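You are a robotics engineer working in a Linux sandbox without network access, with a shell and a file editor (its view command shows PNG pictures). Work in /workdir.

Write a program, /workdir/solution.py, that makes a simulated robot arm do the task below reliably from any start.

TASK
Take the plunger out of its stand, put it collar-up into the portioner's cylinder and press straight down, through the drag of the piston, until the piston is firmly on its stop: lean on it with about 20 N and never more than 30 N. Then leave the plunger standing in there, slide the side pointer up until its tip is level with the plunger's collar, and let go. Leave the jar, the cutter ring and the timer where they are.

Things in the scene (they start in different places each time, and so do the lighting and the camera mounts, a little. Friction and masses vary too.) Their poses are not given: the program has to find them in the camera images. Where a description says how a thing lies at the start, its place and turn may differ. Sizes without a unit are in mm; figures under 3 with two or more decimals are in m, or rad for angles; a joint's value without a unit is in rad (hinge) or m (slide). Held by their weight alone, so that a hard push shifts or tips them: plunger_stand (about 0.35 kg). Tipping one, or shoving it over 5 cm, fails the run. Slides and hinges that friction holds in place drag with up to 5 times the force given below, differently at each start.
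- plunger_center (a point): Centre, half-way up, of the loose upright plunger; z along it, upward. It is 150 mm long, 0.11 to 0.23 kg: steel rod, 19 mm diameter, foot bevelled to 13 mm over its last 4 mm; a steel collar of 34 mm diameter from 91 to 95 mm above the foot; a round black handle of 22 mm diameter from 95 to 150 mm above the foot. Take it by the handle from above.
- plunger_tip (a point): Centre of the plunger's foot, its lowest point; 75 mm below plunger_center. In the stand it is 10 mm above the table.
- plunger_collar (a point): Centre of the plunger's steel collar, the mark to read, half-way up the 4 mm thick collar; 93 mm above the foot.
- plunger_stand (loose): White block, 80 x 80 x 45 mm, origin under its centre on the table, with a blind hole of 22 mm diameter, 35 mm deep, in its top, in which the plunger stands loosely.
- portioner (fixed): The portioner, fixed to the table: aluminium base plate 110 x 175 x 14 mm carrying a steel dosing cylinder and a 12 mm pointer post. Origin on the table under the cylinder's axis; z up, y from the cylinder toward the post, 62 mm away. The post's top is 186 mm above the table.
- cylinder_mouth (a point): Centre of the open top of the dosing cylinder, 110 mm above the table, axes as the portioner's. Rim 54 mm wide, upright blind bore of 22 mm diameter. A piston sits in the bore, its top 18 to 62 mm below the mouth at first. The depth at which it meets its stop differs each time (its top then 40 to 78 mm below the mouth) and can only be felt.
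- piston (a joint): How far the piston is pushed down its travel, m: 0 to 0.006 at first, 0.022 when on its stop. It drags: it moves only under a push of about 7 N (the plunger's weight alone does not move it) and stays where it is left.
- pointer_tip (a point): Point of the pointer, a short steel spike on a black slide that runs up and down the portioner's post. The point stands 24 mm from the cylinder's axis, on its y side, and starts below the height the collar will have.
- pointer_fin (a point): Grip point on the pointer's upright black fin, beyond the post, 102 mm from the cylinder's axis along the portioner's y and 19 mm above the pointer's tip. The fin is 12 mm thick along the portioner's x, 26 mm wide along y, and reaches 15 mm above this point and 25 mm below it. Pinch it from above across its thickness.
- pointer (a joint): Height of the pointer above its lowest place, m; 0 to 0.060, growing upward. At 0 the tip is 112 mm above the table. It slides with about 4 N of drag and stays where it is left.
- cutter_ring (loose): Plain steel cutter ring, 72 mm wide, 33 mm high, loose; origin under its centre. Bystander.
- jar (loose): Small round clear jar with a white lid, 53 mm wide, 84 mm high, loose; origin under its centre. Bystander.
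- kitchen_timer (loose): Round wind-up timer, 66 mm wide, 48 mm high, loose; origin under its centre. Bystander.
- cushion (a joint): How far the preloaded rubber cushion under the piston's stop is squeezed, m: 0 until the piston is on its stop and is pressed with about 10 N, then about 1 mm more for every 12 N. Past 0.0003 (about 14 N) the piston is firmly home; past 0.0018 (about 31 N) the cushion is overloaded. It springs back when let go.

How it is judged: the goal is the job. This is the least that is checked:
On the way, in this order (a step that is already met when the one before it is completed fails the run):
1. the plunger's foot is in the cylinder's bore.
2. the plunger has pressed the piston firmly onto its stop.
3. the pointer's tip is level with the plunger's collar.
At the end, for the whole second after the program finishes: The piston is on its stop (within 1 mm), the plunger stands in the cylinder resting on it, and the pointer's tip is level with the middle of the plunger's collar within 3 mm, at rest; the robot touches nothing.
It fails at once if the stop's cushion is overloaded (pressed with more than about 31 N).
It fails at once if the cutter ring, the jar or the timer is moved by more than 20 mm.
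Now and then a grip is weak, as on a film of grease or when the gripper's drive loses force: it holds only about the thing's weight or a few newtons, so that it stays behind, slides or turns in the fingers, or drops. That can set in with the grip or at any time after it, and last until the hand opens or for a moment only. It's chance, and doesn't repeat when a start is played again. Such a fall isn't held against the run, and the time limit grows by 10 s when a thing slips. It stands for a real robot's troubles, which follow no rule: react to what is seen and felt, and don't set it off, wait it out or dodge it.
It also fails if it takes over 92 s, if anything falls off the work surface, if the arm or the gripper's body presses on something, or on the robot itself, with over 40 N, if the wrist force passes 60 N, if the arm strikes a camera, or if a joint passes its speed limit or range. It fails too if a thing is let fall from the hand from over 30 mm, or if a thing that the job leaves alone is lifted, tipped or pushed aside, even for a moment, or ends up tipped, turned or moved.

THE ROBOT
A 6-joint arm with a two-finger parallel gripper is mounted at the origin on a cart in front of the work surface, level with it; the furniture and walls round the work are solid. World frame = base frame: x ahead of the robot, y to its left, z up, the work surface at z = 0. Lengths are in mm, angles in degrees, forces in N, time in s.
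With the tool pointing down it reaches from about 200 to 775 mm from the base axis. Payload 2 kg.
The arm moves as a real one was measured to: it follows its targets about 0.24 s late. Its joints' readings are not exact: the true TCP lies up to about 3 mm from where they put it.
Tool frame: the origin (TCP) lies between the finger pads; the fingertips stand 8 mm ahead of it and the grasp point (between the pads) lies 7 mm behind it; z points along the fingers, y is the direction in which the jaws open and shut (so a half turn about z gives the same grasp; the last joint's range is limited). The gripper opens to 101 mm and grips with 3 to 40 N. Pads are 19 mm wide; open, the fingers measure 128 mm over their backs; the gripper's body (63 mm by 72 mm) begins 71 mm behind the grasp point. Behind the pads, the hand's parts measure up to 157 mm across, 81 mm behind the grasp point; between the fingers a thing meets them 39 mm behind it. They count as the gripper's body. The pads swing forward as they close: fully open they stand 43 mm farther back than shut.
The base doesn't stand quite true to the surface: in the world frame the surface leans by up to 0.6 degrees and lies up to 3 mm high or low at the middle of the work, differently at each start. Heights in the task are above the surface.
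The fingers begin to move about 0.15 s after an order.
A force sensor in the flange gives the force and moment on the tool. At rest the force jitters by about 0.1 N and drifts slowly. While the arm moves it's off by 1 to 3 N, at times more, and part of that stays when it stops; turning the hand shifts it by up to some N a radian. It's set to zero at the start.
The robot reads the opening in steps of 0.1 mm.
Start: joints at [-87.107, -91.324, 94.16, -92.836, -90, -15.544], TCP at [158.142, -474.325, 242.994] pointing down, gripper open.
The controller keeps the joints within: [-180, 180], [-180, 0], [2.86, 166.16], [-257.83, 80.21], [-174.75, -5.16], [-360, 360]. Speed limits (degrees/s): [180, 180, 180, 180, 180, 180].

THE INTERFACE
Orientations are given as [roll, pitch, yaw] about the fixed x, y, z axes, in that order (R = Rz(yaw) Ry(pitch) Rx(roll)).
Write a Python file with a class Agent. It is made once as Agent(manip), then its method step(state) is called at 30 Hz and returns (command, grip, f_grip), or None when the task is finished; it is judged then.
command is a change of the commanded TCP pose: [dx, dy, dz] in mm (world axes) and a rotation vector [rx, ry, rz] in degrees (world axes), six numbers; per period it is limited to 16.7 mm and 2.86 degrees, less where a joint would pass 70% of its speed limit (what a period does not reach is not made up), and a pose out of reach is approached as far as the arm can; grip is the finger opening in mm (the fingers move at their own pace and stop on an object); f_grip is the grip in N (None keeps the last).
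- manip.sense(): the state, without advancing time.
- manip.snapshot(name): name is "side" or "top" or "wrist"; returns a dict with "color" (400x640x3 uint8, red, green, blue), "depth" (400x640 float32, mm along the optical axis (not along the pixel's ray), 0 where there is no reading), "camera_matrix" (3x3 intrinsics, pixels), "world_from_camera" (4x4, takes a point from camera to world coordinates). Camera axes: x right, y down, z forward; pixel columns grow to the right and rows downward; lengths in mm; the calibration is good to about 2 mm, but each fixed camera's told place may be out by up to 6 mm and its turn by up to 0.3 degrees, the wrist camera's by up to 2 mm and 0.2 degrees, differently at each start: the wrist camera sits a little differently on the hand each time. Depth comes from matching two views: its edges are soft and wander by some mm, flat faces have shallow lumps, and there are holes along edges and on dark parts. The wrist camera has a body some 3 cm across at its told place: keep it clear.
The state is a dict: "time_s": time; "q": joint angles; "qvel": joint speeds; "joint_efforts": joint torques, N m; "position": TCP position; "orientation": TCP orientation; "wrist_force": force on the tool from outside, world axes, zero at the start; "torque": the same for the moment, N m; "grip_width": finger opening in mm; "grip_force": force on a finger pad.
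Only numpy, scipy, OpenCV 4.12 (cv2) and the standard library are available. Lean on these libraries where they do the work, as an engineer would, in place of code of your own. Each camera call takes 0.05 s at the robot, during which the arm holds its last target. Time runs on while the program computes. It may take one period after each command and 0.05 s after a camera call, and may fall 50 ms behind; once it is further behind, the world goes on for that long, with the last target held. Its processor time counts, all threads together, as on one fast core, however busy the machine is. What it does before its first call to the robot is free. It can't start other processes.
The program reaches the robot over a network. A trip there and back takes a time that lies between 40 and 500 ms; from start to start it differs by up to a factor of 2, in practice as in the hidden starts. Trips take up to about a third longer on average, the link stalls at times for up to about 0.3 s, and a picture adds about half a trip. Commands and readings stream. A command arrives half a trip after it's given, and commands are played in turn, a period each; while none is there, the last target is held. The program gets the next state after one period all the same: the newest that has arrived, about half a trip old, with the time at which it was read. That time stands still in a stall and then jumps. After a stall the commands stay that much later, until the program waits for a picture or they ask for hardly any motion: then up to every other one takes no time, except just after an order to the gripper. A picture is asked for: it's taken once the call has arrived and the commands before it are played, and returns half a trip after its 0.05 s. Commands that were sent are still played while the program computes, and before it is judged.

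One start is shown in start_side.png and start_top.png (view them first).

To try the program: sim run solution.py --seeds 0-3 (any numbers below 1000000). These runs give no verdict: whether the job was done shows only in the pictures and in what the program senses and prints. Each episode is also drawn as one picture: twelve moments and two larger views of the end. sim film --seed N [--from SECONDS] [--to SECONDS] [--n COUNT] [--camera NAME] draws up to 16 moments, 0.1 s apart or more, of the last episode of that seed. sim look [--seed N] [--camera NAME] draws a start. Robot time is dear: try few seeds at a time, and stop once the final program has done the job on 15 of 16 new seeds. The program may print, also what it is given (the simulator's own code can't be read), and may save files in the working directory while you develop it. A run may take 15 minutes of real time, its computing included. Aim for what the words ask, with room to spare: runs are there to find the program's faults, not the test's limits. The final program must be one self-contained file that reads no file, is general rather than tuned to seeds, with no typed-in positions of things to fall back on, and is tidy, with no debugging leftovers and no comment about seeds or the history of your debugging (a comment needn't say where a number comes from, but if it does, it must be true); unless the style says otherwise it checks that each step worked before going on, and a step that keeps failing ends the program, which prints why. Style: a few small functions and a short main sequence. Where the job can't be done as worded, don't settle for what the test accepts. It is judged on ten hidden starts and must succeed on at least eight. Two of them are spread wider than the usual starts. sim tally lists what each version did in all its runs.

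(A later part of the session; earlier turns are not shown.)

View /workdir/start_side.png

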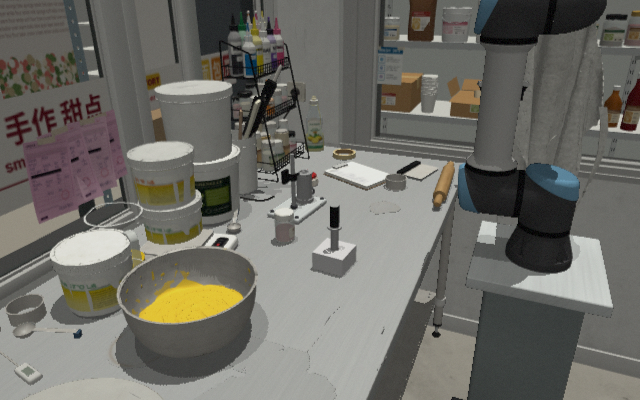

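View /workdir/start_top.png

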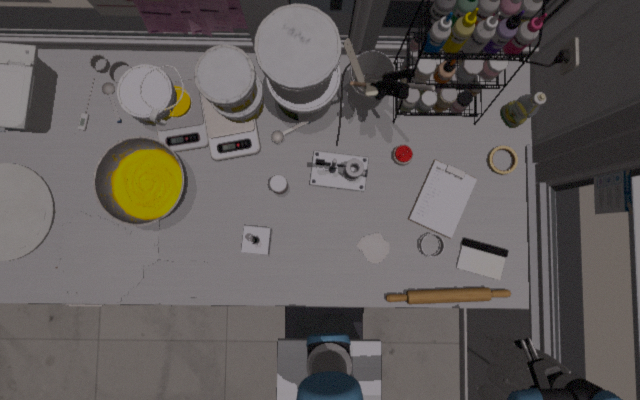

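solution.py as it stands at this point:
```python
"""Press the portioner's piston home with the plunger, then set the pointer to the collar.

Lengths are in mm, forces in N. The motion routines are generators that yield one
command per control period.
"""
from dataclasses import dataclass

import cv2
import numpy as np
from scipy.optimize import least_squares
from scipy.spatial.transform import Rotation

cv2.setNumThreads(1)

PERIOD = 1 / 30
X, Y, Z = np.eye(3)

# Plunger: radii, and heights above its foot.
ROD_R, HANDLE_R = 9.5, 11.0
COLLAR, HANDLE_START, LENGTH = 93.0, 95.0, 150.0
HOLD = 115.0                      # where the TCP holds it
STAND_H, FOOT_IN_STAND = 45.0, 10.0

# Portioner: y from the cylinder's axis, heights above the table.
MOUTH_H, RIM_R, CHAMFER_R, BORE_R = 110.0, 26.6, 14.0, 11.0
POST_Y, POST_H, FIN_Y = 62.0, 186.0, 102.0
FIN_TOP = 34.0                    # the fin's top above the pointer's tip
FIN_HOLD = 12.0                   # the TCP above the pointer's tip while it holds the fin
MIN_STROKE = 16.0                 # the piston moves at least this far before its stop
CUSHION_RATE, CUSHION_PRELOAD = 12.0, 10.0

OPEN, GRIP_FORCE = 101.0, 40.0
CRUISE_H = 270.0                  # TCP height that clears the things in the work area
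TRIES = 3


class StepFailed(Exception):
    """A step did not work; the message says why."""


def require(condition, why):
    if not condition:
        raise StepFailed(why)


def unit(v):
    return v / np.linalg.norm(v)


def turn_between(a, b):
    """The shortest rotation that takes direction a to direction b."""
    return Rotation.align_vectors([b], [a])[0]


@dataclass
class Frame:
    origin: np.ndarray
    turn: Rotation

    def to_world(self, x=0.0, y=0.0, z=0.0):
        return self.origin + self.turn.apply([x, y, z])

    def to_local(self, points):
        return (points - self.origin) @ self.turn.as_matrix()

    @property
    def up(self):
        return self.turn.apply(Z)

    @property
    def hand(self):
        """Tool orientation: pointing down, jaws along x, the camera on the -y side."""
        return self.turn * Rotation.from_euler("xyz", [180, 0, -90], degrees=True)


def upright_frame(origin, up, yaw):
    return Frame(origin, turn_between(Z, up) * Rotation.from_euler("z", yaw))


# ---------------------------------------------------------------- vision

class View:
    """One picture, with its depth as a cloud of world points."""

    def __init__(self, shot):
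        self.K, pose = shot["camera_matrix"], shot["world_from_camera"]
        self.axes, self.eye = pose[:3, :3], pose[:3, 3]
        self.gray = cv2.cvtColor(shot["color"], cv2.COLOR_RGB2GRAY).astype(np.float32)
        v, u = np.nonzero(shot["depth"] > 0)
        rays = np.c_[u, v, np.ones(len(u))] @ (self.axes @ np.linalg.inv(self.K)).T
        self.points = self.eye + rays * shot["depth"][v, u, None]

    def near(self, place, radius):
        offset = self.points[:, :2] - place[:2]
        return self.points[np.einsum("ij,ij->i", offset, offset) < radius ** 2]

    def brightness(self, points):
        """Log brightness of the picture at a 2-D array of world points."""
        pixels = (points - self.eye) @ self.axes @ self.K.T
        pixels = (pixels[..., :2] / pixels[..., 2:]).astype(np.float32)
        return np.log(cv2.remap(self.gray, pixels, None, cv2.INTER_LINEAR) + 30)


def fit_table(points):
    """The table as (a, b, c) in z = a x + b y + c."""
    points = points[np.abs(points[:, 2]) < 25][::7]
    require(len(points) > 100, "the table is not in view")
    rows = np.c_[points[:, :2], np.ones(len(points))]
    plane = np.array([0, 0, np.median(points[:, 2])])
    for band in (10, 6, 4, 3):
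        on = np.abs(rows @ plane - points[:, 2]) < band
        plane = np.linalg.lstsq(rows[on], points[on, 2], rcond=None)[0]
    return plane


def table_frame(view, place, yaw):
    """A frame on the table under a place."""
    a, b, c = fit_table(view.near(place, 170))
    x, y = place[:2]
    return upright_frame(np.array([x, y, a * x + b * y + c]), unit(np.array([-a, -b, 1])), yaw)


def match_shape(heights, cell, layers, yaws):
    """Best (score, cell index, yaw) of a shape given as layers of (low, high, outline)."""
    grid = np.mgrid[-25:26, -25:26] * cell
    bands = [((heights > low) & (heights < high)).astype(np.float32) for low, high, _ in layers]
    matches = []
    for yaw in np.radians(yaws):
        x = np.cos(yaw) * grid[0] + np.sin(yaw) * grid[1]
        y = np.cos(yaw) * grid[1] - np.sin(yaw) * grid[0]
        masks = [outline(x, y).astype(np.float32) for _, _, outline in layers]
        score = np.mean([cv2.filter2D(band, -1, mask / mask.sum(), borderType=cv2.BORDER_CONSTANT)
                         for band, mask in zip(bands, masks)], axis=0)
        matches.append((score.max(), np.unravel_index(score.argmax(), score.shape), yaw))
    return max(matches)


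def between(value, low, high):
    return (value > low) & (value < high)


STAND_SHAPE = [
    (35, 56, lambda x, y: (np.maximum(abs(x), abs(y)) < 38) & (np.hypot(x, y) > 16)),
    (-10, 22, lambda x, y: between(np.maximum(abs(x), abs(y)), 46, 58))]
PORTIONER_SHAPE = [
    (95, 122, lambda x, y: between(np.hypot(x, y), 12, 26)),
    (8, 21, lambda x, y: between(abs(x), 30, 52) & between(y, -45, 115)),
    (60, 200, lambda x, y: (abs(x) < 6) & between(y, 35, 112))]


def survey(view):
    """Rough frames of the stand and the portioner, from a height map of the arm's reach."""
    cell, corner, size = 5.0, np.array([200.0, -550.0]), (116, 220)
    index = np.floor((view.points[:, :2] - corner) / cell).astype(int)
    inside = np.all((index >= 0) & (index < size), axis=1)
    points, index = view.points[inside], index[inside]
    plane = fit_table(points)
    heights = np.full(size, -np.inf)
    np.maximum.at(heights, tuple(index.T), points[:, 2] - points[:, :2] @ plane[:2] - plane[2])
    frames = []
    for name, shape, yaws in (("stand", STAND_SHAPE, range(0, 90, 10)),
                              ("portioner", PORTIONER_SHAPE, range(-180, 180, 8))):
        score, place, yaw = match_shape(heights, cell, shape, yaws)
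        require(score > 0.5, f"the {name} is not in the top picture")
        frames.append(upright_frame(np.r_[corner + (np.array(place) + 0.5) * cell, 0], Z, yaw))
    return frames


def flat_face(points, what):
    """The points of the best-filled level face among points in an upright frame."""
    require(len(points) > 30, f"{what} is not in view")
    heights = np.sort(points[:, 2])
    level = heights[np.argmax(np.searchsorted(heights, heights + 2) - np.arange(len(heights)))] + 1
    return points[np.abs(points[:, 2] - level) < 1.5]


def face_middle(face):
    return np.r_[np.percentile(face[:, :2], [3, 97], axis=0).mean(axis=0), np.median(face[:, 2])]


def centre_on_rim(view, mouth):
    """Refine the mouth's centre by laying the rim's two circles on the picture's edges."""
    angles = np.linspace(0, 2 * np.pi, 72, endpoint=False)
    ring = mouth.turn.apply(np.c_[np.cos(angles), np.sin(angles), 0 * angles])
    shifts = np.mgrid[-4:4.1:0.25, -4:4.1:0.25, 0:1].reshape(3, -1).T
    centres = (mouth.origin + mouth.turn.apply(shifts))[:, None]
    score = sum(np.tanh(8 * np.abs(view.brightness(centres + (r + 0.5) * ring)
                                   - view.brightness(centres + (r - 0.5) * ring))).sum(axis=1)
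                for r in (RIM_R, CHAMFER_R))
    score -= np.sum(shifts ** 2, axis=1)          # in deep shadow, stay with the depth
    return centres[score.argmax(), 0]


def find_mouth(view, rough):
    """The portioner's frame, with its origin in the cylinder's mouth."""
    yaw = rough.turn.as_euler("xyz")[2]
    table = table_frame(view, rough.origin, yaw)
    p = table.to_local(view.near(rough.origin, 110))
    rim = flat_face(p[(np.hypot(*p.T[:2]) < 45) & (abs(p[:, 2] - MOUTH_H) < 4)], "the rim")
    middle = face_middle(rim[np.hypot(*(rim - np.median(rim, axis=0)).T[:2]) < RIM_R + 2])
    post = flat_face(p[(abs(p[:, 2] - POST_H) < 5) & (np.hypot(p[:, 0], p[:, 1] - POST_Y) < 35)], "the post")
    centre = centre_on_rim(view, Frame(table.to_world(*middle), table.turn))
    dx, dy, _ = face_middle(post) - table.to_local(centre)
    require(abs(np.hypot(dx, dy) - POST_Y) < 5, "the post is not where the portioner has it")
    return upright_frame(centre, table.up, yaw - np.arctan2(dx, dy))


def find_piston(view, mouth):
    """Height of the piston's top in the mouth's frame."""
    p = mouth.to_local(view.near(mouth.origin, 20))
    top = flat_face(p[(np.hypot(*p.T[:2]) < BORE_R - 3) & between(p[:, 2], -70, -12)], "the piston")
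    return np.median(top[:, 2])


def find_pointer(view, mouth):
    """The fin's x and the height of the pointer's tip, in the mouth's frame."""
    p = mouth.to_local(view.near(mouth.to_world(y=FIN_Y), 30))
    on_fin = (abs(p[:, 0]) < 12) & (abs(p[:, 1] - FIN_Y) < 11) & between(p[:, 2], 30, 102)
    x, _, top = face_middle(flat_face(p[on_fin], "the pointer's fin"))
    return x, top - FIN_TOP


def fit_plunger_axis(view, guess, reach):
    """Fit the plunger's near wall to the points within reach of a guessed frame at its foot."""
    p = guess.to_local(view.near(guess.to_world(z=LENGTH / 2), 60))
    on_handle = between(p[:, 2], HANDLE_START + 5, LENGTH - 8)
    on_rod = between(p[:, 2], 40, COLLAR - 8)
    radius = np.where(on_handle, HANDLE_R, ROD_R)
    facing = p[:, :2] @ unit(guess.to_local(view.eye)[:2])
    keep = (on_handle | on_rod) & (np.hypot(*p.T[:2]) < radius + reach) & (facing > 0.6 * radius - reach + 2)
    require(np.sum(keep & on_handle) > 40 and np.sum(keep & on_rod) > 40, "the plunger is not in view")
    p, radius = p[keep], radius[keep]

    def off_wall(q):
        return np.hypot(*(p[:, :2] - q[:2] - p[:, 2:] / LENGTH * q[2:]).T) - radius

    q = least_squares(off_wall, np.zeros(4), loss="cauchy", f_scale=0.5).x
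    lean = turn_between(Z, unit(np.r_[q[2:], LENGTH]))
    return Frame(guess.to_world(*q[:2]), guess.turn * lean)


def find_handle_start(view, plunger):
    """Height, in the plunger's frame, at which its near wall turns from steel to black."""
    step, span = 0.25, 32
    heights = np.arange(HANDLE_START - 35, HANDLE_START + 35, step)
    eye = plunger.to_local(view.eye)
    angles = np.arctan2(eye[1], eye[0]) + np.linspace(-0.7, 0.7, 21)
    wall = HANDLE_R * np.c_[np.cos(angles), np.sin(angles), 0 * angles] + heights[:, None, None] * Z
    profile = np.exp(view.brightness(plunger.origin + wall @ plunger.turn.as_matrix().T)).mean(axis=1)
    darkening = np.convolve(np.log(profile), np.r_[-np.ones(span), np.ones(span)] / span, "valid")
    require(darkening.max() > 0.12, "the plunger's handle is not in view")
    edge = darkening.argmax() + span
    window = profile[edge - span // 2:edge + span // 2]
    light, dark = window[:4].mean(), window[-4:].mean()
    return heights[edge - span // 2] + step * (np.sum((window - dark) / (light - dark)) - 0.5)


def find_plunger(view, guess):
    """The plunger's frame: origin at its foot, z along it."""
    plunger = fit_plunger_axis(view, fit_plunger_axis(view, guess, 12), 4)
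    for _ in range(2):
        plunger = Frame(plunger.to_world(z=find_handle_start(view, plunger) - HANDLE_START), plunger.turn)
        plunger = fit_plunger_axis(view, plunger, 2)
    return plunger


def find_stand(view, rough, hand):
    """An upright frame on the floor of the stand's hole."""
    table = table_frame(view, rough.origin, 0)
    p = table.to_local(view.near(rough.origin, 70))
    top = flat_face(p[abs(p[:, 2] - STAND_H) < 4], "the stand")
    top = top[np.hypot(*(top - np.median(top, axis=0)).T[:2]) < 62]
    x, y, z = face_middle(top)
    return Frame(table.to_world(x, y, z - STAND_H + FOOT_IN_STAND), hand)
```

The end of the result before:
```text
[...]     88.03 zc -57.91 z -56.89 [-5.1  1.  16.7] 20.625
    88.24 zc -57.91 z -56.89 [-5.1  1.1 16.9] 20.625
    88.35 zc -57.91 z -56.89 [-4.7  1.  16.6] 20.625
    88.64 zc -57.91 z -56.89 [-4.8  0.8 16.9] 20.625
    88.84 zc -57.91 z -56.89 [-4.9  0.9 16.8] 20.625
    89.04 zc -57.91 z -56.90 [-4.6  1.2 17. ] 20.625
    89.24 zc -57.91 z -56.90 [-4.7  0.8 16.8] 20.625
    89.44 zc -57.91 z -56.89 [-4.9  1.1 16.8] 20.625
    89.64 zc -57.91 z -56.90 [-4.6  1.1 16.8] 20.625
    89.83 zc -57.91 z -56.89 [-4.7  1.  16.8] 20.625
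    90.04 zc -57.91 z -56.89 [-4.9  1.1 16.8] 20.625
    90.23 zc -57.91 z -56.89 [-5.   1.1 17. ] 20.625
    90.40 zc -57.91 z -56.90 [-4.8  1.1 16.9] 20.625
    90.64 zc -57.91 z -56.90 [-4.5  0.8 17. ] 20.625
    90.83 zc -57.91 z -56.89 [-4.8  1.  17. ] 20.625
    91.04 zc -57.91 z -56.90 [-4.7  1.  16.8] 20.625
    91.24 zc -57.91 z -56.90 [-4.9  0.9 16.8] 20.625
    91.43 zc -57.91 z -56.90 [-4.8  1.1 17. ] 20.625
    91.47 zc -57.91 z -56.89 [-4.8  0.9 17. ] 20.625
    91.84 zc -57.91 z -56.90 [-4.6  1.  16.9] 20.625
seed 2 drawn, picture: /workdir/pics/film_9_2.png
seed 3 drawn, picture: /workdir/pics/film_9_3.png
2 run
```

```bash
cd /workdir; python3 - <<'E'
s=open('vis.py').read()
s=s[:s.index('def fit_plunger_axis')]
s=s.replace("""OPEN, GRIP_FORCE = 101.0, 40.0
CRUISE_H = 270.0                  # TCP height that clears the things in the work area
TRIES = 3
""","""OPEN, AJAR, GRIP_FORCE = 101.0, 50.0, 40.0
ARM_GIVE = 0.057                  # mm per N by which the arm yields to an upward force
PRESS_FORCE, PRESS_LIMIT = 20.0, 27.0
CRUISE_H = 250.0                  # TCP height that clears the things in the work area
TRIES = 4
""").replace("MIN_STROKE = 16.0                 # the piston moves at least this far before its stop","MIN_STROKE, MAX_STROKE = 16.0, 22.0")
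s+='''def fit_plunger_axis(view, guess, reach, floor):
    """Fit the plunger's near wall to the points above floor and within reach of a guessed axis."""
    points = view.near(guess.to_world(z=LENGTH / 2), 60)
    p = guess.to_local(points[points[:, 2] > floor + 4])
    on_handle = between(p[:, 2], HANDLE_START + 5, LENGTH - 8)
    on_rod = between(p[:, 2], 10, COLLAR - 8)
    radius = np.where(on_handle, HANDLE_R, ROD_R)
    facing = p[:, :2] @ unit(guess.to_local(view.eye)[:2])
    keep = ((on_handle | on_rod) & (np.hypot(*p.T[:2]) < radius + reach)
            & (facing > 0.6 * radius - reach + 2))
    require(np.sum(keep) > 150, "the plunger is not in view")
    p, radius = p[keep], radius[keep]

    def off_wall(q):
        return np.hypot(*(p[:, :2] - q[:2] - p[:, 2:] / LENGTH * q[2:]).T) - radius

    q = least_squares(off_wall, np.zeros(4), loss="cauchy", f_scale=0.5).x
    lean = turn_between(Z, unit(np.r_[q[2:], LENGTH]))
    return Frame(guess.to_world(*q[:2]), guess.turn * lean)


def find_handle_start(view, plunger):
    """Height, in the plunger's frame, at which its near wall turns from steel to black."""
    step, span = 0.25, 32
    heights = np.arange(HANDLE_START - 45, HANDLE_START + 35, step)
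    eye = plunger.to_local(view.eye)
    angles = np.arctan2(eye[1], eye[0]) + np.linspace(-0.7, 0.7, 21)
    wall = HANDLE_R * np.c_[np.cos(angles), np.sin(angles), 0 * angles] + heights[:, None, None] * Z
    profile = np.exp(view.brightness(plunger.origin + wall @ plunger.turn.as_matrix().T)).mean(axis=1)
    darkening = np.convolve(np.log(profile), np.r_[-np.ones(span), np.ones(span)] / span, "valid")
    darkening[profile[span:len(profile) - span + 1] < 0] = 0
    require(darkening.max() > 0.12, "the plunger's handle is not in view")
    edge = darkening.argmax() + span
    window = profile[edge - span // 2:edge + span // 2]
    light, dark = window[:4].mean(), window[-4:].mean()
    return heights[edge - span // 2] + step * (np.sum((window - dark) / (light - dark)) - 0.5)


def find_plunger(view, guess, floor):
    """The plunger's frame (origin at its foot, z along it); floor is the z of what is round it."""
    plunger = fit_plunger_axis(view, fit_plunger_axis(view, guess, 9, floor), 4, floor)
    for _ in range(2):
        start = find_handle_start(view, plunger)
        plunger = Frame(plunger.to_world(z=start - HANDLE_START), plunger.turn)
        plunger = fit_plunger_axis(view, plunger, 2, floor)
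    return plunger


def find_stand(view, rough):
    """The centre of the stand's top."""
    table = table_frame(view, rough.origin, 0)
    p = table.to_local(view.near(rough.origin, 70))
    top = flat_face(p[abs(p[:, 2] - STAND_H) < 4], "the stand")
    return table.to_world(*face_middle(top[np.hypot(*(top - np.median(top, axis=0)).T[:2]) < 62]))


# ---------------------------------------------------------------- motion

class Arm:
    """The commanded pose and opening, the newest state, and the basic moves."""

    def __init__(self, manip):
        self.manip, self.state = manip, manip.sense()
        self.place = np.array(self.state["position"])
        self.turn = Rotation.from_euler("xyz", self.state["orientation"], degrees=True)
        self.opening = OPEN

    def command(self, place, turn):
        change = np.r_[place - self.place, (turn * self.turn.inv()).as_rotvec(degrees=True)]
        self.place, self.turn = place, turn
        return change, self.opening, GRIP_FORCE

    def wait(self, seconds):
        for _ in range(round(seconds / PERIOD)):
            yield self.command(self.place, self.turn)

    def move(self, place, turn=None, speed=400.0, acceleration=1000.0):
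        """A straight move with a smooth start and stop."""
        start, start_turn, way = self.place, self.turn, place - self.place
        swing = np.zeros(3) if turn is None else (turn * start_turn.inv()).as_rotvec()
        length = np.linalg.norm(way)
        seconds = max(1.5 * length / speed, np.sqrt(6 * length / acceleration),
                      1.5 * np.linalg.norm(swing) / np.radians(75), PERIOD)
        for t in np.linspace(0, 1, int(np.ceil(seconds / PERIOD)) + 1)[1:]:
            share = t * t * (3 - 2 * t)
            yield self.command(start + share * way, Rotation.from_rotvec(share * swing) * start_turn)

    def rise_to(self, height):
        if self.place[2] < height:
            yield from self.move(np.r_[self.place[:2], height])

    def look(self):
        """A wrist picture, taken once the arm has caught up with its target."""
        yield from self.wait(0.5)
        view = View(self.manip.snapshot("wrist"))
        yield from self.wait(PERIOD)
        return view

    def rest_force(self):
        """The mean wrist force once the arm is at rest."""
        for _ in range(60):
            yield from self.wait(PERIOD)
            if np.linalg.norm(self.state["position"] - self.place) < 0.4:
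                break
        forces = []
        for _ in range(6):
            yield from self.wait(PERIOD)
            forces.append(self.state["wrist_force"])
        return np.mean(forces, axis=0)

    def pinch(self, width, what):
        """Shut the fingers on a thing of the given width."""
        self.opening = 0.0
        for _ in range(90):
            yield from self.wait(PERIOD)
            if self.state["grip_width"] < width + 3:
                break
        yield from self.wait(0.3)
        require(self.holds(width), f"the fingers did not close on {what}")

    def holds(self, width):
        return abs(self.state["grip_width"] - width) < 4

    def release(self, opening):
        self.opening = opening
        for _ in range(90):
            if self.state["grip_width"] > min(opening, AJAR) - 10:
                break
            yield from self.wait(PERIOD)


def attempt(step, *args):
    """Run a step, again if it fails, up to TRIES times."""
    for _ in range(TRIES):
        try:
            return (yield from step(*args))
        except StepFailed as failure:
            why = f"{step.__name__}: {failure}"
            print(why)
    raise StepFailed(f"gave up after {TRIES} tries ({why})")


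# ---------------------------------------------------------------- the job

def survey_table(arm):
    yield from arm.wait(PERIOD)
    return survey(View(arm.manip.snapshot("top")))


def inspect_portioner(arm, rough):
    """The mouth's frame and the height of the piston's top in it."""
    yield from arm.move(rough.to_world(y=POST_Y, z=CRUISE_H), rough.hand)
    yield from arm.move(rough.to_world(y=POST_Y, z=215))
    view = yield from arm.look()
    mouth = find_mouth(view, rough)
    return mouth, find_piston(view, mouth)


def grip_plunger(arm, foot, mouth):
    """Take the upright plunger with its foot at the given place by the handle."""
    yield from arm.release(AJAR)
    yield from arm.move(foot + HOLD * mouth.up, mouth.hand, speed=100)
    yield from arm.wait(0.1)
    yield from arm.pinch(2 * HANDLE_R, "the plunger's handle")


def look_at_held(arm, floor):
    """The frame of the plunger that is between the fingers."""
    view = yield from arm.look()
    require(arm.holds(2 * HANDLE_R), "the plunger is no longer in the hand")
    upright = arm.turn * Rotation.from_euler("xyz", [180, 0, -90], degrees=True).inv()
    return find_plunger(view, Frame(arm.place + arm.turn.apply(HOLD * Z), upright), floor)


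def take_plunger(arm, rough, mouth):
    """Grip the plunger and lift it most of the way out of its stand."""
    lift = 28.0
    yield from arm.release(OPEN)
    if np.linalg.norm((arm.place - rough.origin)[:2]) > 30:
        yield from arm.rise_to(CRUISE_H)
        yield from arm.move(rough.to_world(z=CRUISE_H), mouth.hand)
    yield from arm.move(rough.to_world(z=170))
    view = yield from arm.look()
    top = find_stand(view, rough)
    seat = top - (STAND_H - FOOT_IN_STAND) * mouth.up
    plunger = find_plunger(view, Frame(seat, mouth.turn), top[2])
    foot = np.r_[(plunger.to_world(z=HOLD) - HOLD * mouth.up)[:2], seat[2]]
    yield from grip_plunger(arm, foot, mouth)
    yield from arm.move(arm.place + lift * mouth.up, acceleration=400)
    plunger = yield from look_at_held(arm, top[2])
    risen = plunger.origin[2] - seat[2]
    if risen < lift - 3:
        yield from arm.move(arm.place - max(risen, 0) * mouth.up)
        raise StepFailed("the plunger slid in the fingers")
    return mouth.to_local(plunger.to_world(z=HOLD))[0] - mouth.to_local(arm.place)[0]


def carry_plunger(arm, mouth):
    """Bring the plunger over the mouth, clear of the post and the pointer."""
    route = np.linspace(mouth.to_local(arm.place)[:2], [0, 0], 60)
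    passes_post = np.any((abs(route[:, 0]) < 40) & between(route[:, 1], 30, FIN_Y + 45))
    height = HOLD + (POST_H - MOUTH_H + 25 if passes_post else 35)
    yield from arm.move(mouth.to_world(*route[0], height))
    yield from arm.move(mouth.to_world(z=height))
    yield from arm.move(mouth.to_world(z=HOLD + 20))


def line_up(arm, mouth):
    """Put the held plunger on the bore's axis, just above the mouth; returns how it is held."""
    plunger = yield from look_at_held(arm, mouth.origin[2])
    straighten = turn_between(plunger.up, mouth.up)
    reach = straighten.apply(arm.place - plunger.origin)
    height = min(mouth.to_local(plunger.origin)[2], 4.0)
    yield from arm.move(mouth.to_world(z=height) + reach, straighten * arm.turn)
    return reach @ mouth.up


def press_down(arm, mouth, hold, piston, free_force):
    """Push the plunger down the bore until the stop pushes back; returns the foot's height.

    The target never leads the last reading by more than the stop could take if it began
    there, so late readings cannot overload it.
    """
    earliest_stop = piston - MIN_STROKE + 3
    drags, recent = [], []
    while True:
        force = mouth.turn.inv().apply(arm.state["wrist_force"] - free_force)
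        foot = mouth.to_local(arm.state["position"])[2] - hold
        target = mouth.to_local(arm.place)[2] - hold
        recent = recent[-2:] + [force[2]]
        push = np.mean(recent)
        if between(foot, earliest_stop, piston - 4):
            drags.append(push)
        goal = np.clip(np.median(drags or [0]) + 6, PRESS_FORCE, PRESS_LIMIT - 1)
        require(np.hypot(*force[:2]) < 20, "the plunger binds in the bore")
        require(foot < piston + 4 or push < 15, "the plunger caught on the cylinder")
        require(foot > piston - MAX_STROKE - 5 and (foot > piston - 6 or max(recent) > 5),
                "the plunger slid in the fingers")
        require(push < PRESS_LIMIT or foot < earliest_stop, "the piston is stuck")
        if push > goal - 0.5 and foot < earliest_stop:
            return

        if foot > -5:
            lowest = foot - 2.0
        else:
            lead = goal * ARM_GIVE + (goal - max(push, CUSHION_PRELOAD)) / CUSHION_RATE
            lowest = min(foot - lead, max(foot - 12, earliest_stop))
        down = np.clip(target - lowest, 0.3 * PERIOD, 20 * PERIOD)
        aside = 0.12 * PERIOD * (force[:2] - np.clip(force[:2], -2, 2))
        yield arm.command(arm.place + mouth.turn.apply([*aside, -down]), arm.turn)


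def ease_off(arm, mouth, free_force):
    """Take the load off the plunger."""
    push = max((arm.state["wrist_force"] - free_force) @ mouth.up, 0)
    back = push * ARM_GIVE + max(push - CUSHION_PRELOAD, 0) / CUSHION_RATE
    yield from arm.move(arm.place + back * mouth.up, speed=10)


def press_piston(arm, mouth, hold, piston):
    """Press the piston home and let go; returns the collar's height in the mouth's frame."""
    free_force = yield from arm.rest_force()
    yield from press_down(arm, mouth, hold, piston, free_force)
    yield from arm.wait(1.0)
    print(f"pressed with {(arm.state['wrist_force'] - free_force) @ mouth.up:.1f} N")
    yield from ease_off(arm, mouth, free_force)
    plunger = yield from look_at_held(arm, mouth.origin[2])
    collar = mouth.to_local(plunger.to_world(z=COLLAR))[2]
    print("kin collar", mouth.to_local(arm.state["position"])[2] - HOLD + COLLAR, "vis", collar, "stroke", piston - collar + COLLAR)
    require(piston - (collar - COLLAR) > MIN_STROKE - 3, "the piston is not on its stop")
    yield from arm.release(OPEN)
    return collar


def look_at_pointer(arm, mouth):
    yield from arm.release(OPEN)
    yield from arm.rise_to(mouth.to_world(z=120)[2])
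    yield from arm.move(mouth.to_world(y=POST_Y + 10, z=120), mouth.hand)
    return find_pointer((yield from arm.look()), mouth)


def slide_pointer(arm, mouth, x, tip, collar):
    """Pinch the fin and slide the pointer from its tip's height to the collar's."""
    arm.opening = AJAR - 10
    yield from arm.move(mouth.to_world(x, FIN_Y, tip + FIN_TOP + 25))
    yield from arm.move(mouth.to_world(x, FIN_Y, tip + FIN_HOLD), speed=100)
    yield from arm.wait(0.1)
    yield from arm.pinch(12, "the pointer's fin")
    goal = mouth.to_world(x, FIN_Y, collar + FIN_HOLD)
    yield from arm.move(goal, speed=40)
    yield from arm.wait(1.0)
    short = (goal - arm.state["position"]) @ mouth.up
    print("short", short, arm.state["wrist_force"])
    yield from arm.move(goal + np.clip(short, -2, 2) * mouth.up, speed=5)
    yield from arm.wait(0.4)
    yield from arm.move(goal, speed=5)


def set_pointer(arm, mouth, collar, jaw_offset):
    """Slide the pointer until a look from above shows it level with the collar."""
    for tries in range(TRIES + 1):
        x, tip = yield from attempt(look_at_pointer, arm, mouth)
        print(f"pointer {tip - collar:+.1f} mm from the collar")
        if abs(tip - collar) < 1.2:
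            return
        require(tries < TRIES, "the pointer does not come level with the collar")
        yield from slide_pointer(arm, mouth, x - jaw_offset, tip, collar)


def do_job(arm):
    stand, portioner = yield from attempt(survey_table, arm)
    mouth, piston = yield from attempt(inspect_portioner, arm, portioner)
    jaw_offset = yield from attempt(take_plunger, arm, stand, mouth)
    yield from carry_plunger(arm, mouth)
    hold = yield from line_up(arm, mouth)
    collar = yield from press_piston(arm, mouth, hold, piston)
    yield from set_pointer(arm, mouth, collar, jaw_offset)


class Agent:
    def __init__(self, manip):
        self.arm = Arm(manip)
        self.job = do_job(self.arm)

    def step(self, state):
        self.arm.state = state
        try:
            return next(self.job, None)
        except StepFailed as failure:
            print(f"stopped: {failure}")
            return None
'''
s=s.replace("    darkening[profile[span:len(profile) - span + 1] < 0] = 0\n","")
open('solution.py','w').write(s)
E
cat > hook.py <<'E'

# ---- development hooks
import pickle, builtins, traceback
LOG={'shots':[],'st':[]}; NOW=[0]
def print(*a): builtins.print('%.1f'%NOW[0],*[np.round(x,2) if isinstance(x,(float,np.ndarray)) else x for x in a])
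def _wrap(name,fmt):
    f=globals()[name]
    def g(*a):
        r=f(*a); print(name,*fmt(r,*a)); return r
    globals()[name]=g
_wrap('find_plunger',lambda r,v,g,fl:(g.to_local(r.origin),g.to_local(r.to_world(z=HOLD))-HOLD*Z))
_wrap('find_mouth',lambda r,*a:(r.origin,r.turn.as_euler('xyz',degrees=True)))
_wrap('find_piston',lambda r,*a:(r,))
_wrap('find_pointer',lambda r,*a:r)
class _M:
    def __init__(s,m): s.m=m
    def sense(s): return s.m.sense()
    def snapshot(s,n):
        r=s.m.snapshot(n); LOG['shots'].append((NOW[0],n,r)); return r
_A=Agent
class Agent(_A):
    def __init__(s,m): super().__init__(_M(m))
    def step(s,st):
        NOW[0]=st['time_s']; LOG['st'].append((st,s.arm.place,s.arm.opening))
        try: r=super().step(st)
        except Exception: traceback.print_exc(); builtins.print(traceback.format_exc()); r=None
        if r is None or st['time_s']>125:
            n=int(abs(LOG['shots'][0][2]['world_from_camera'][0,3])*1000); print('log',n)
            pickle.dump(LOG,open('/workdir/d/log_%d.pkl'%n,'wb')); return None
        return r
E
cat solution.py hook.py > dev.py; sim run dev.py --seeds 0-3
```

```text
seed 0: ran (38.63 s, 0.77 s of it while the program computed)
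  peaks (forces smoothed over 0.04 s; joint_speed as a share of its limit): {'wrist_N': 18.81, 'joint_speed': 0.45}
  printed:
    5.5 find_mouth [529.91 243.59 110.87] [  0.32  -0.02 -15.89]
    5.5 find_piston -60.91
    9.1 find_plunger [-0.75  3.24  0.56] [-0.47  2.95  0.56]
    12.2 find_plunger [-1.48  0.24  0.69] [-0.64 -0.06  0.68]
    15.6 find_plunger [-0.84  0.24  1.48] [-0.77 -0.29  1.48]
    25.8 pressed with 20.3 N
    26.9 find_plunger [-1.09 -0.03  1.6 ] [-0.66 -0.09  1.6 ]
    26.9 kin collar 15.93 vis 17.17 stroke 14.92
    29.7 find_pointer 0.12 5.03
    29.7 pointer -12.1 mm from the collar
    33.5 short 1.08 [  9.37   0.45 -12.33]
    37.2 find_pointer 0.23 16.04
    37.2 pointer -1.1 mm from the collar
    37.2 log 492543
seed 1: ran (43.39 s, 0.82 s of it while the program computed)
  peaks (forces smoothed over 0.04 s; joint_speed as a share of its limit): {'wrist_N': 19.8, 'joint_speed': 0.3}
  printed:
    4.5 find_mouth [ 581.21 -130.64  108.92] [ 0.19  0.6  16.47]
    4.5 find_piston -35.53
    8.0 find_plunger [-0.46  1.46  0.73] [-0.07  1.76  0.73]
    11.1 find_plunger [ 0.19 -0.25 -0.42] [ 1.38 -0.28 -0.43]
    15.3 find_plunger [0.74 0.03 0.26] [ 1.23 -0.26  0.26]
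    29.9 pressed with 20.3 N
    31.1 find_plunger [ 0.05 -0.83  2.93] [ 1.49 -0.7   2.92]
    31.1 kin collar 34.86 vis 36.94 stroke 20.53
    33.7 find_pointer 0.27 4.43
    33.7 pointer -32.5 mm from the collar
    38.2 short 0.89 [  4.76  -1.61 -12.99]
    41.9 find_pointer 0.37 35.88
    41.9 pointer -1.1 mm from the collar
    41.9 log 503760
seed 2: ran (37.78 s, 0.68 s of it while the program computed)
  peaks (forces smoothed over 0.04 s; joint_speed as a share of its limit): {'wrist_N': 18.83, 'joint_speed': 0.45}
  printed:
    5.2 find_mouth [472.69 156.76 107.82] [  0.4    0.15 -13.89]
    5.2 find_piston -55.43
    8.4 find_plunger [-0.32  3.37  0.73] [-0.09  3.66  0.73]
    11.7 find_plunger [-0.42  0.3  -0.28] [-0.56  0.22 -0.28]
    14.8 find_plunger [-0.92 -0.26  0.5 ] [-0.62  0.06  0.5 ]
    24.8 pressed with 20.3 N
    26.0 find_plunger [-0.18 -0.68  0.71] [-0.33  0.12  0.7 ]
    26.0 kin collar 21.73 vis 22.11 stroke 15.46
    28.7 find_pointer -0.19 6.21
    28.7 pointer -15.9 mm from the collar
    32.8 short 0.94 [  2.39   0.47 -12.77]
    36.4 find_pointer -0.62 20.98
    36.4 pointer -1.1 mm from the collar
    36.4 log 475813
seed 3: ran (38.16 s, 0.7 s of it while the program computed)
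  peaks (forces smoothed over 0.04 s; joint_speed as a share of its limit): {'wrist_N': 18.98, 'joint_speed': 0.34}
  printed:
    4.2 find_mouth [ 507.21 -110.35  105.86] [ 0.18 -0.52  3.23]
    4.2 find_piston -37.34
    7.6 find_plunger [0.73 5.22 1.42] [0.43 5.56 1.42]
    10.7 find_plunger [-1.16  0.35 -0.82] [-0.17  0.26 -0.82]
    14.7 find_plunger [-1.05  0.02 -5.06] [-0.16  0.18 -5.07]
    25.5 pressed with 19.9 N
    26.6 find_plunger [-1.55  0.04 -4.81] [-0.09 -0.15 -4.82]
    26.6 kin collar 41.67 vis 36.34 stroke 19.32
    29.1 find_pointer -0.9 5.8
    29.1 pointer -30.5 mm from the collar
    33.5 short 0.48 [ 5.76 -1.9  -9.7 ]
    36.7 find_pointer -0.17 35.48
    36.7 pointer -0.9 mm from the collar
    36.7 log 479368
seed 0 drawn, picture: /workdir/pics/film_13_0.png
seed 1 drawn, picture: /workdir/pics/film_13_1.png
seed 2 drawn, picture: /workdir/pics/film_13_2.png
seed 3 drawn, picture: /workdir/pics/film_13_3.png
4 run
```

View /workdir/pics/film_13_3.png

```bash
cd /workdir; cat > tr.py <<'E'
import pickle,sys,numpy as np
L=pickle.load(open(f'd/log_{sys.argv[1]}.pkl','rb')); a,b,k=map(float,sys.argv[2:5])
for st,p,o in [s for s in L['st'] if a<=s[0]['time_s']<=b][::int(k)]:
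    print('%.2f'%st['time_s'],st['position'].round(1),(p-st['position']).round(2),st['wrist_force'].round(1),o,round(st['grip_width'],1),round(st['grip_force'],1))
E
python3 tr.py 479368 9 15 6; echo; python3 tr.py 503760 15 44 14; python3 - <<'E'
import pickle,cv2,numpy as np
o=[]
for n in (492543,503760,479368):
    L=pickle.load(open(f'd/log_{n}.pkl','rb'))
    o.append(np.hstack([cv2.resize(s[2]['color'][60:330,270:470,::-1],None,fx=1.6,fy=1.6) for s in L['shots'][3:8]]))
cv2.imwrite('m.png',np.vstack(o))
E
```

View /workdir/m.png

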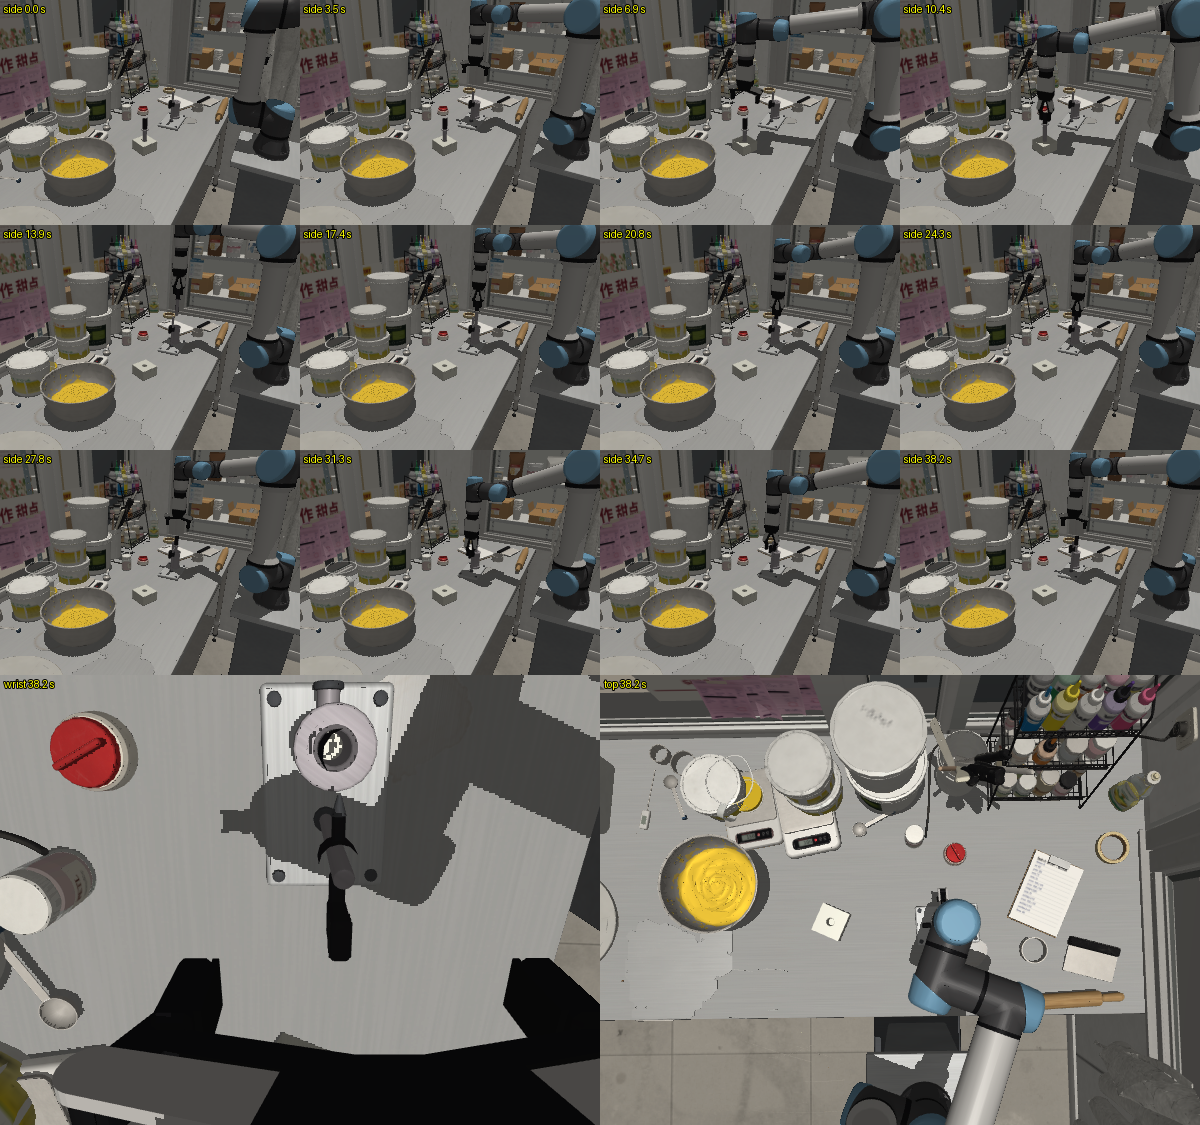

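```text
9.01 [514.2 250.3 123. ] [-0.2  -0.04 -0.58] [-0.8 -0.6  4.6] 0.0 20.6 34.5
9.20 [514.2 250.3 123. ] [-0.21 -0.07 -0.56] [-1.1 -0.7  5.8] 0.0 20.6 34.8
9.40 [514.2 250.3 123. ] [-0.26 -0.1   3.82] [-1.3 -0.6  6.5] 0.0 20.6 34.8
9.61 [514.  250.2 123.3] [-0.08 -0.04 15.24] [-0.  -0.5 -2. ] 0.0 20.6 35.1
9.81 [513.9 250.2 129.2] [-0.07 -0.04 19.5 ] [ 0.2 -0.5 -2.5] 0.0 20.6 35.1
10.01 [513.9 250.2 139.6] [-0.09 -0.03 10.77] [ 0.2 -0.7 -2. ] 0.0 20.6 35.1
10.21 [513.8 250.1 147.4] [-0.04 -0.    3.02] [ 0.  -0.9 -2.1] 0.0 20.6 35.1
10.41 [513.7 250.1 149.7] [0.04 0.01 0.7 ] [-0.2 -0.8 -2.8] 0.0 20.6 35.1
10.85 [513.7 250.1 150.3] [-0.03 -0.03 12.16] [-0.2 -0.7 -2.6] 0.0 20.6 35.1
11.06 [513.6 250.1 153. ] [-0.24 -0.13 47.29] [-0.4 -0.4 -2.3] 0.0 20.6 35.1
11.24 [513.6 250.  170.4] [-0.72 -0.28 78.96] [-0.7 -0.1 -3. ] 0.0 20.6 35.1
11.45 [513.7 250.  203.2] [-1.24 -0.43 91.42] [-0.5 -0.1 -2.5] 0.0 21.2 15.1
11.66 [513.9 250.  248.7] [-1.69 -0.5  72.45] [ 0.3 -1.3 -2.3] 0.0 20.4 41.1
11.86 [513.6 249.8 290.6] [-1.5  -8.39 32.64] [ 0.3 -0.2 -2.5] 0.0 20.4 41.1
12.06 [512.8 249.1 314.7] [ -1.45 -45.13   8.32] [-0.  -0.5 -1.6] 0.0 20.4 41.1
12.26 [512.1 236.2 321.3] [ -1.93 -91.08   1.56] [ 0.3  0.3 -0.7] 0.0 20.4 41.1
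12.46 [511.9 199.6 322.7] [  -3.05 -124.41   -0.14] [ 0.1  0.  -2.7] 0.0 20.4 41.1
12.65 [511.7 145.7 322.9] [  -4.15 -141.3    -0.58] [ 0.  -0.5 -1.5] 0.0 20.4 41.1
12.85 [511.   78.5 322.6] [  -4.64 -135.53   -0.59] [ 0.  -0.7 -2.8] 0.0 20.4 41.1
13.03 [509.9  15.6 322.4] [  -4.37 -114.34   -0.47] [ 0.4 -0.6 -1.8] 0.0 20.4 41.1
13.26 [508.  -51.8 322. ] [ -2.76 -59.33  -0.67] [-1.1 -1.9 -2.9] 0.0 20.4 41.1
13.45 [506.5 -90.6 321.8] [ -1.02 -20.45 -20.94] [-0.1 -1.3 -1.8] 0.0 20.4 41.1
13.65 [ 505.7 -106.7  318.2] [  0.09  -4.29 -51.08] [ 0.8 -0.3 -1.1] 0.0 20.4 41.1
13.84 [ 505.8 -110.3  300.1] [  0.17  -0.58 -57.16] [ 0.  -1.1 -1.6] 0.0 20.4 41.1
14.06 [ 506.1 -111.   268.4] [ -0.13   0.14 -27.57] [-1.4 -0.4 -1.5] 0.0 20.4 41.1
14.26 [ 506.  -110.9  248.1] [ 0.01  0.02 -7.26] [-0.2 -0.6 -2.9] 0.0 20.4 41.1
14.73 [ 506.  -110.8  240.9] [ 0.06 -0.03 -0.05] [-0.7 -0.2 -1.8] 0.0 20.4 41.1
14.93 [ 505.9 -110.8  240.8] [ 0.25 -0.14 -9.14] [-0.7 -0.5 -1.8] 0.0 20.4 41.1
14.93 [ 505.9 -110.8  240.8] [  0.29  -0.17 -10.85] [-0.7 -0.5 -1.8] 0.0 20.4 41.1

15.26 [ 582.6 -130.6  243.9] [ 0.05 -0.03 -0.02] [ 0.1 -0.2 -1.3] 0.0 20.9 25.6
15.72 [ 582.4 -130.7  240. ] [ -1.12  -0.07 -12.32] [-0.2  0.2 -1. ] 0.0 20.9 25.6
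16.19 [ 581.2 -130.7  228. ] [ 0.02 -0.03 -0.38] [-0.2 -0.3 -0.8] 0.0 20.9 25.6
16.66 [ 581.2 -130.7  227.5] [ 0.02 -0.03 -1.97] [-0.3  0.1 -0.6] 0.0 20.9 25.6
17.12 [ 581.2 -130.7  225.1] [ 0.02 -0.04 -1.83] [-0.4  0.4 -0.7] 0.0 20.9 25.6
17.58 [ 581.2 -130.7  222.9] [ 0.03 -0.04 -1.72] [ 0.3  0.4 -1. ] 0.0 20.9 25.6
18.06 [ 581.1 -130.7  220.6] [ 0.04 -0.02 -1.85] [ 0.1  0.7 -0.9] 0.0 20.9 25.6
18.48 [ 581.1 -130.7  218.6] [ 0.04 -0.04 -1.92] [-0.3 -0.  -0.6] 0.0 20.9 25.6
18.98 [ 581.1 -130.7  215.1] [-0.04 -0.02 -7.74] [ 0.3 -0.3 -0.8] 0.0 20.9 25.6
19.44 [ 581.  -130.7  206.5] [-0.05 -0.04 -8.46] [ 0.4 -0.1 -1.3] 0.0 20.9 25.6
19.90 [ 580.9 -130.7  197.4] [-0.05 -0.02 -8.66] [ 0.1 -0.  -1.4] 0.0 20.9 25.6
20.38 [ 580.9 -130.8  188.1] [-0.16  0.06 -8.72] [-0.2  0.2  2.5] 0.0 21.0 24.9
20.85 [ 581.  -131.   179.4] [-0.34  0.25 -4.34] [-1.7 -0.2 10. ] 0.0 20.6 36.1
21.32 [ 581. -131.  176.] [-0.29  0.25 -1.87] [-1.2 -0.2 10.2] 0.0 20.6 36.2
21.78 [ 581. -131.  175.] [-0.29  0.25 -1.78] [-1.   0.3 10.1] 0.0 20.6 36.1
22.25 [ 581. -131.  174.] [-0.3   0.25 -1.85] [-1.2  0.2 10.2] 0.0 20.6 36.1
22.72 [ 580.9 -131.   172.9] [-0.29  0.25 -1.81] [-1.6  0.4 10.3] 0.0 20.6 36.1
23.18 [ 580.9 -131.   171.9] [-0.29  0.25 -1.78] [-1.4  0.8 10.6] 0.0 20.6 36.1
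23.65 [ 580.9 -131.   170.8] [-0.29  0.24 -1.82] [-1.5  0.6 10.5] 0.0 20.6 36.1
24.12 [ 580.9 -131.   169.8] [-0.29  0.25 -1.82] [-1.2  0.2 10.3] 0.0 20.6 36.1
24.59 [ 580.9 -131.   168.7] [-0.29  0.25 -1.85] [-1.3  0.4  9.8] 0.0 20.6 36.1
25.06 [ 580.9 -131.   167.7] [-0.29  0.25 -1.82] [-1.3  0.6  9.9] 0.0 20.6 36.1
25.52 [ 580.9 -131.   166.6] [-0.29  0.24 -1.82] [-1.4  0.7 10.1] 0.0 20.6 36.1
25.97 [ 580.9 -131.   165.6] [-0.33  0.27 -1.82] [-1.1  0.9 11.6] 0.0 20.6 36.3
26.46 [ 581.  -131.1  165.2] [-0.45  0.37 -1.53] [-1.8  0.4 15.5] 0.0 20.6 36.8
26.80 [ 581.  -131.1  165.1] [-0.48  0.39 -1.58] [-2.2  0.3 16.2] 0.0 20.6 36.9
27.39 [ 581.1 -131.2  165. ] [-0.51  0.42 -1.63] [-2.3  0.5 16.7] 0.0 20.6 37.0
27.85 [ 581.1 -131.2  164.9] [-0.52  0.42 -1.69] [-2.4  0.7 17.5] 0.0 20.6 37.1
28.32 [ 581.1 -131.2  164.8] [-0.55  0.44 -1.76] [-2.2  0.4 18.2] 0.0 20.6 37.2
28.76 [ 581.1 -131.2  164.8] [-0.58  0.45 -1.83] [-2.3  0.4 18.6] 0.0 20.6 37.3
29.26 [ 581.1 -131.2  164.7] [-0.6   0.47 -1.78] [-2.4  0.4 19.3] 0.0 20.6 37.4
29.73 [ 581.1 -131.2  164.7] [-0.6   0.47 -1.77] [-2.3  0.6 19.5] 0.0 20.6 37.4
30.19 [ 581.1 -131.2  164.7] [-0.58  0.48  0.17] [-2.4  0.5 19.2] 0.0 20.6 37.4
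30.66 [ 580.9 -131.   165.7] [-0.33  0.25 -0.76] [-0.7  1.   9.8] 0.0 20.6 36.2
31.40 [ 580.8 -130.9  165.7] [-0.23  0.17 -0.73] [0.6 0.8 0.1] 101.0 22.8 0.0
31.89 [ 580.5 -130.7  165.4] [ 0.06 -0.04 34.05] [ 0.2  0.6 -0.4] 101.0 84.5 0.0
32.33 [ 580.8 -130.9  202.2] [-3.13 10.92 26.77] [-0.5  0.4 -0.5] 101.0 100.8 0.0
32.83 [ 575.6 -111.6  228.2] [-13.39  49.53   0.93] [ 0.5 -0.2 -0.1] 101.0 100.8 0.0
33.29 [563.3 -65.4 229.2] [-1.14  3.74 -0.06] [ 0.3 -0.2  0.4] 101.0 100.8 0.0
34.06 [562.  -61.  227.9] [ -6.13  16.98 -33.65] [ 0.5 -0.3  0.6] 40.0 98.1 0.0
34.51 [555.3 -41.9 190. ] [ -3.49   8.8  -25.9 ] [ 0.5  0.6 -0.1] 40.0 40.4 0.0
34.98 [552.  -33.4 159. ] [ -0.61   0.28 -32.2 ] [ 0.1 -0.1  1.1] 40.0 40.0 0.0
35.45 [551.4 -33.1 128.4] [-0.04  0.01 -2.72] [-0.5  0.1  0.6] 0.0 40.0 0.0
35.92 [551.4 -33.1 126.2] [-0.    0.   -0.47] [-4.1  1.3  8. ] 0.0 11.0 35.5
36.39 [551.3 -33.1 126.3] [ 0.17 -0.01  7.42] [-1.9  0.   2.1] 0.0 11.0 34.6
36.86 [551.3 -33.2 135.4] [ 0.41  0.03 15.84] [  3.9  -2.3 -13.1] 0.0 10.9 35.3
37.33 [551.5 -33.2 151.8] [0.27 0.06 6.4 ] [  4.5  -1.7 -12.6] 0.0 10.9 35.3
37.77 [551.6 -33.2 157.1] [0.19 0.05 1.13] [  4.6  -2.1 -13. ] 0.0 10.9 35.3
38.25 [551.6 -33.2 157.3] [0.16 0.06 0.9 ] [  5.1  -1.8 -12.8] 0.0 10.9 35.3
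38.73 [551.6 -33.2 157.7] [0.18 0.05 1.42] [  4.9  -1.5 -12.7] 0.0 10.9 35.3
39.18 [551.6 -33.2 158.2] [0.16 0.08 0.04] [  5.2  -1.5 -12.4] 0.0 10.9 35.3
39.63 [551.7 -33.2 158. ] [0.11 0.06 0.17] [ 3.  -0.6 -6.3] 101.0 10.9 36.4
40.12 [551.8 -33.1 158.2] [ 1.000e-02 -1.000e-02  1.105e+01] [-0.1  0.5  0.2] 101.0 66.8 0.0
40.58 [551.8 -33.2 173.7] [-3.000e-02  1.000e-02  5.468e+01] [ 0.7 -0.1 -1.3] 101.0 100.8 0.0
41.05 [552.5 -34.5 223.9] [  9.63 -27.15   5.21] [0.1 1.3 0.4] 101.0 100.8 0.0
41.46 [560.6 -57.2 228.9] [ 1.54 -4.39  0.26] [-0.5  0.   1.5] 101.0 100.8 0.0
```

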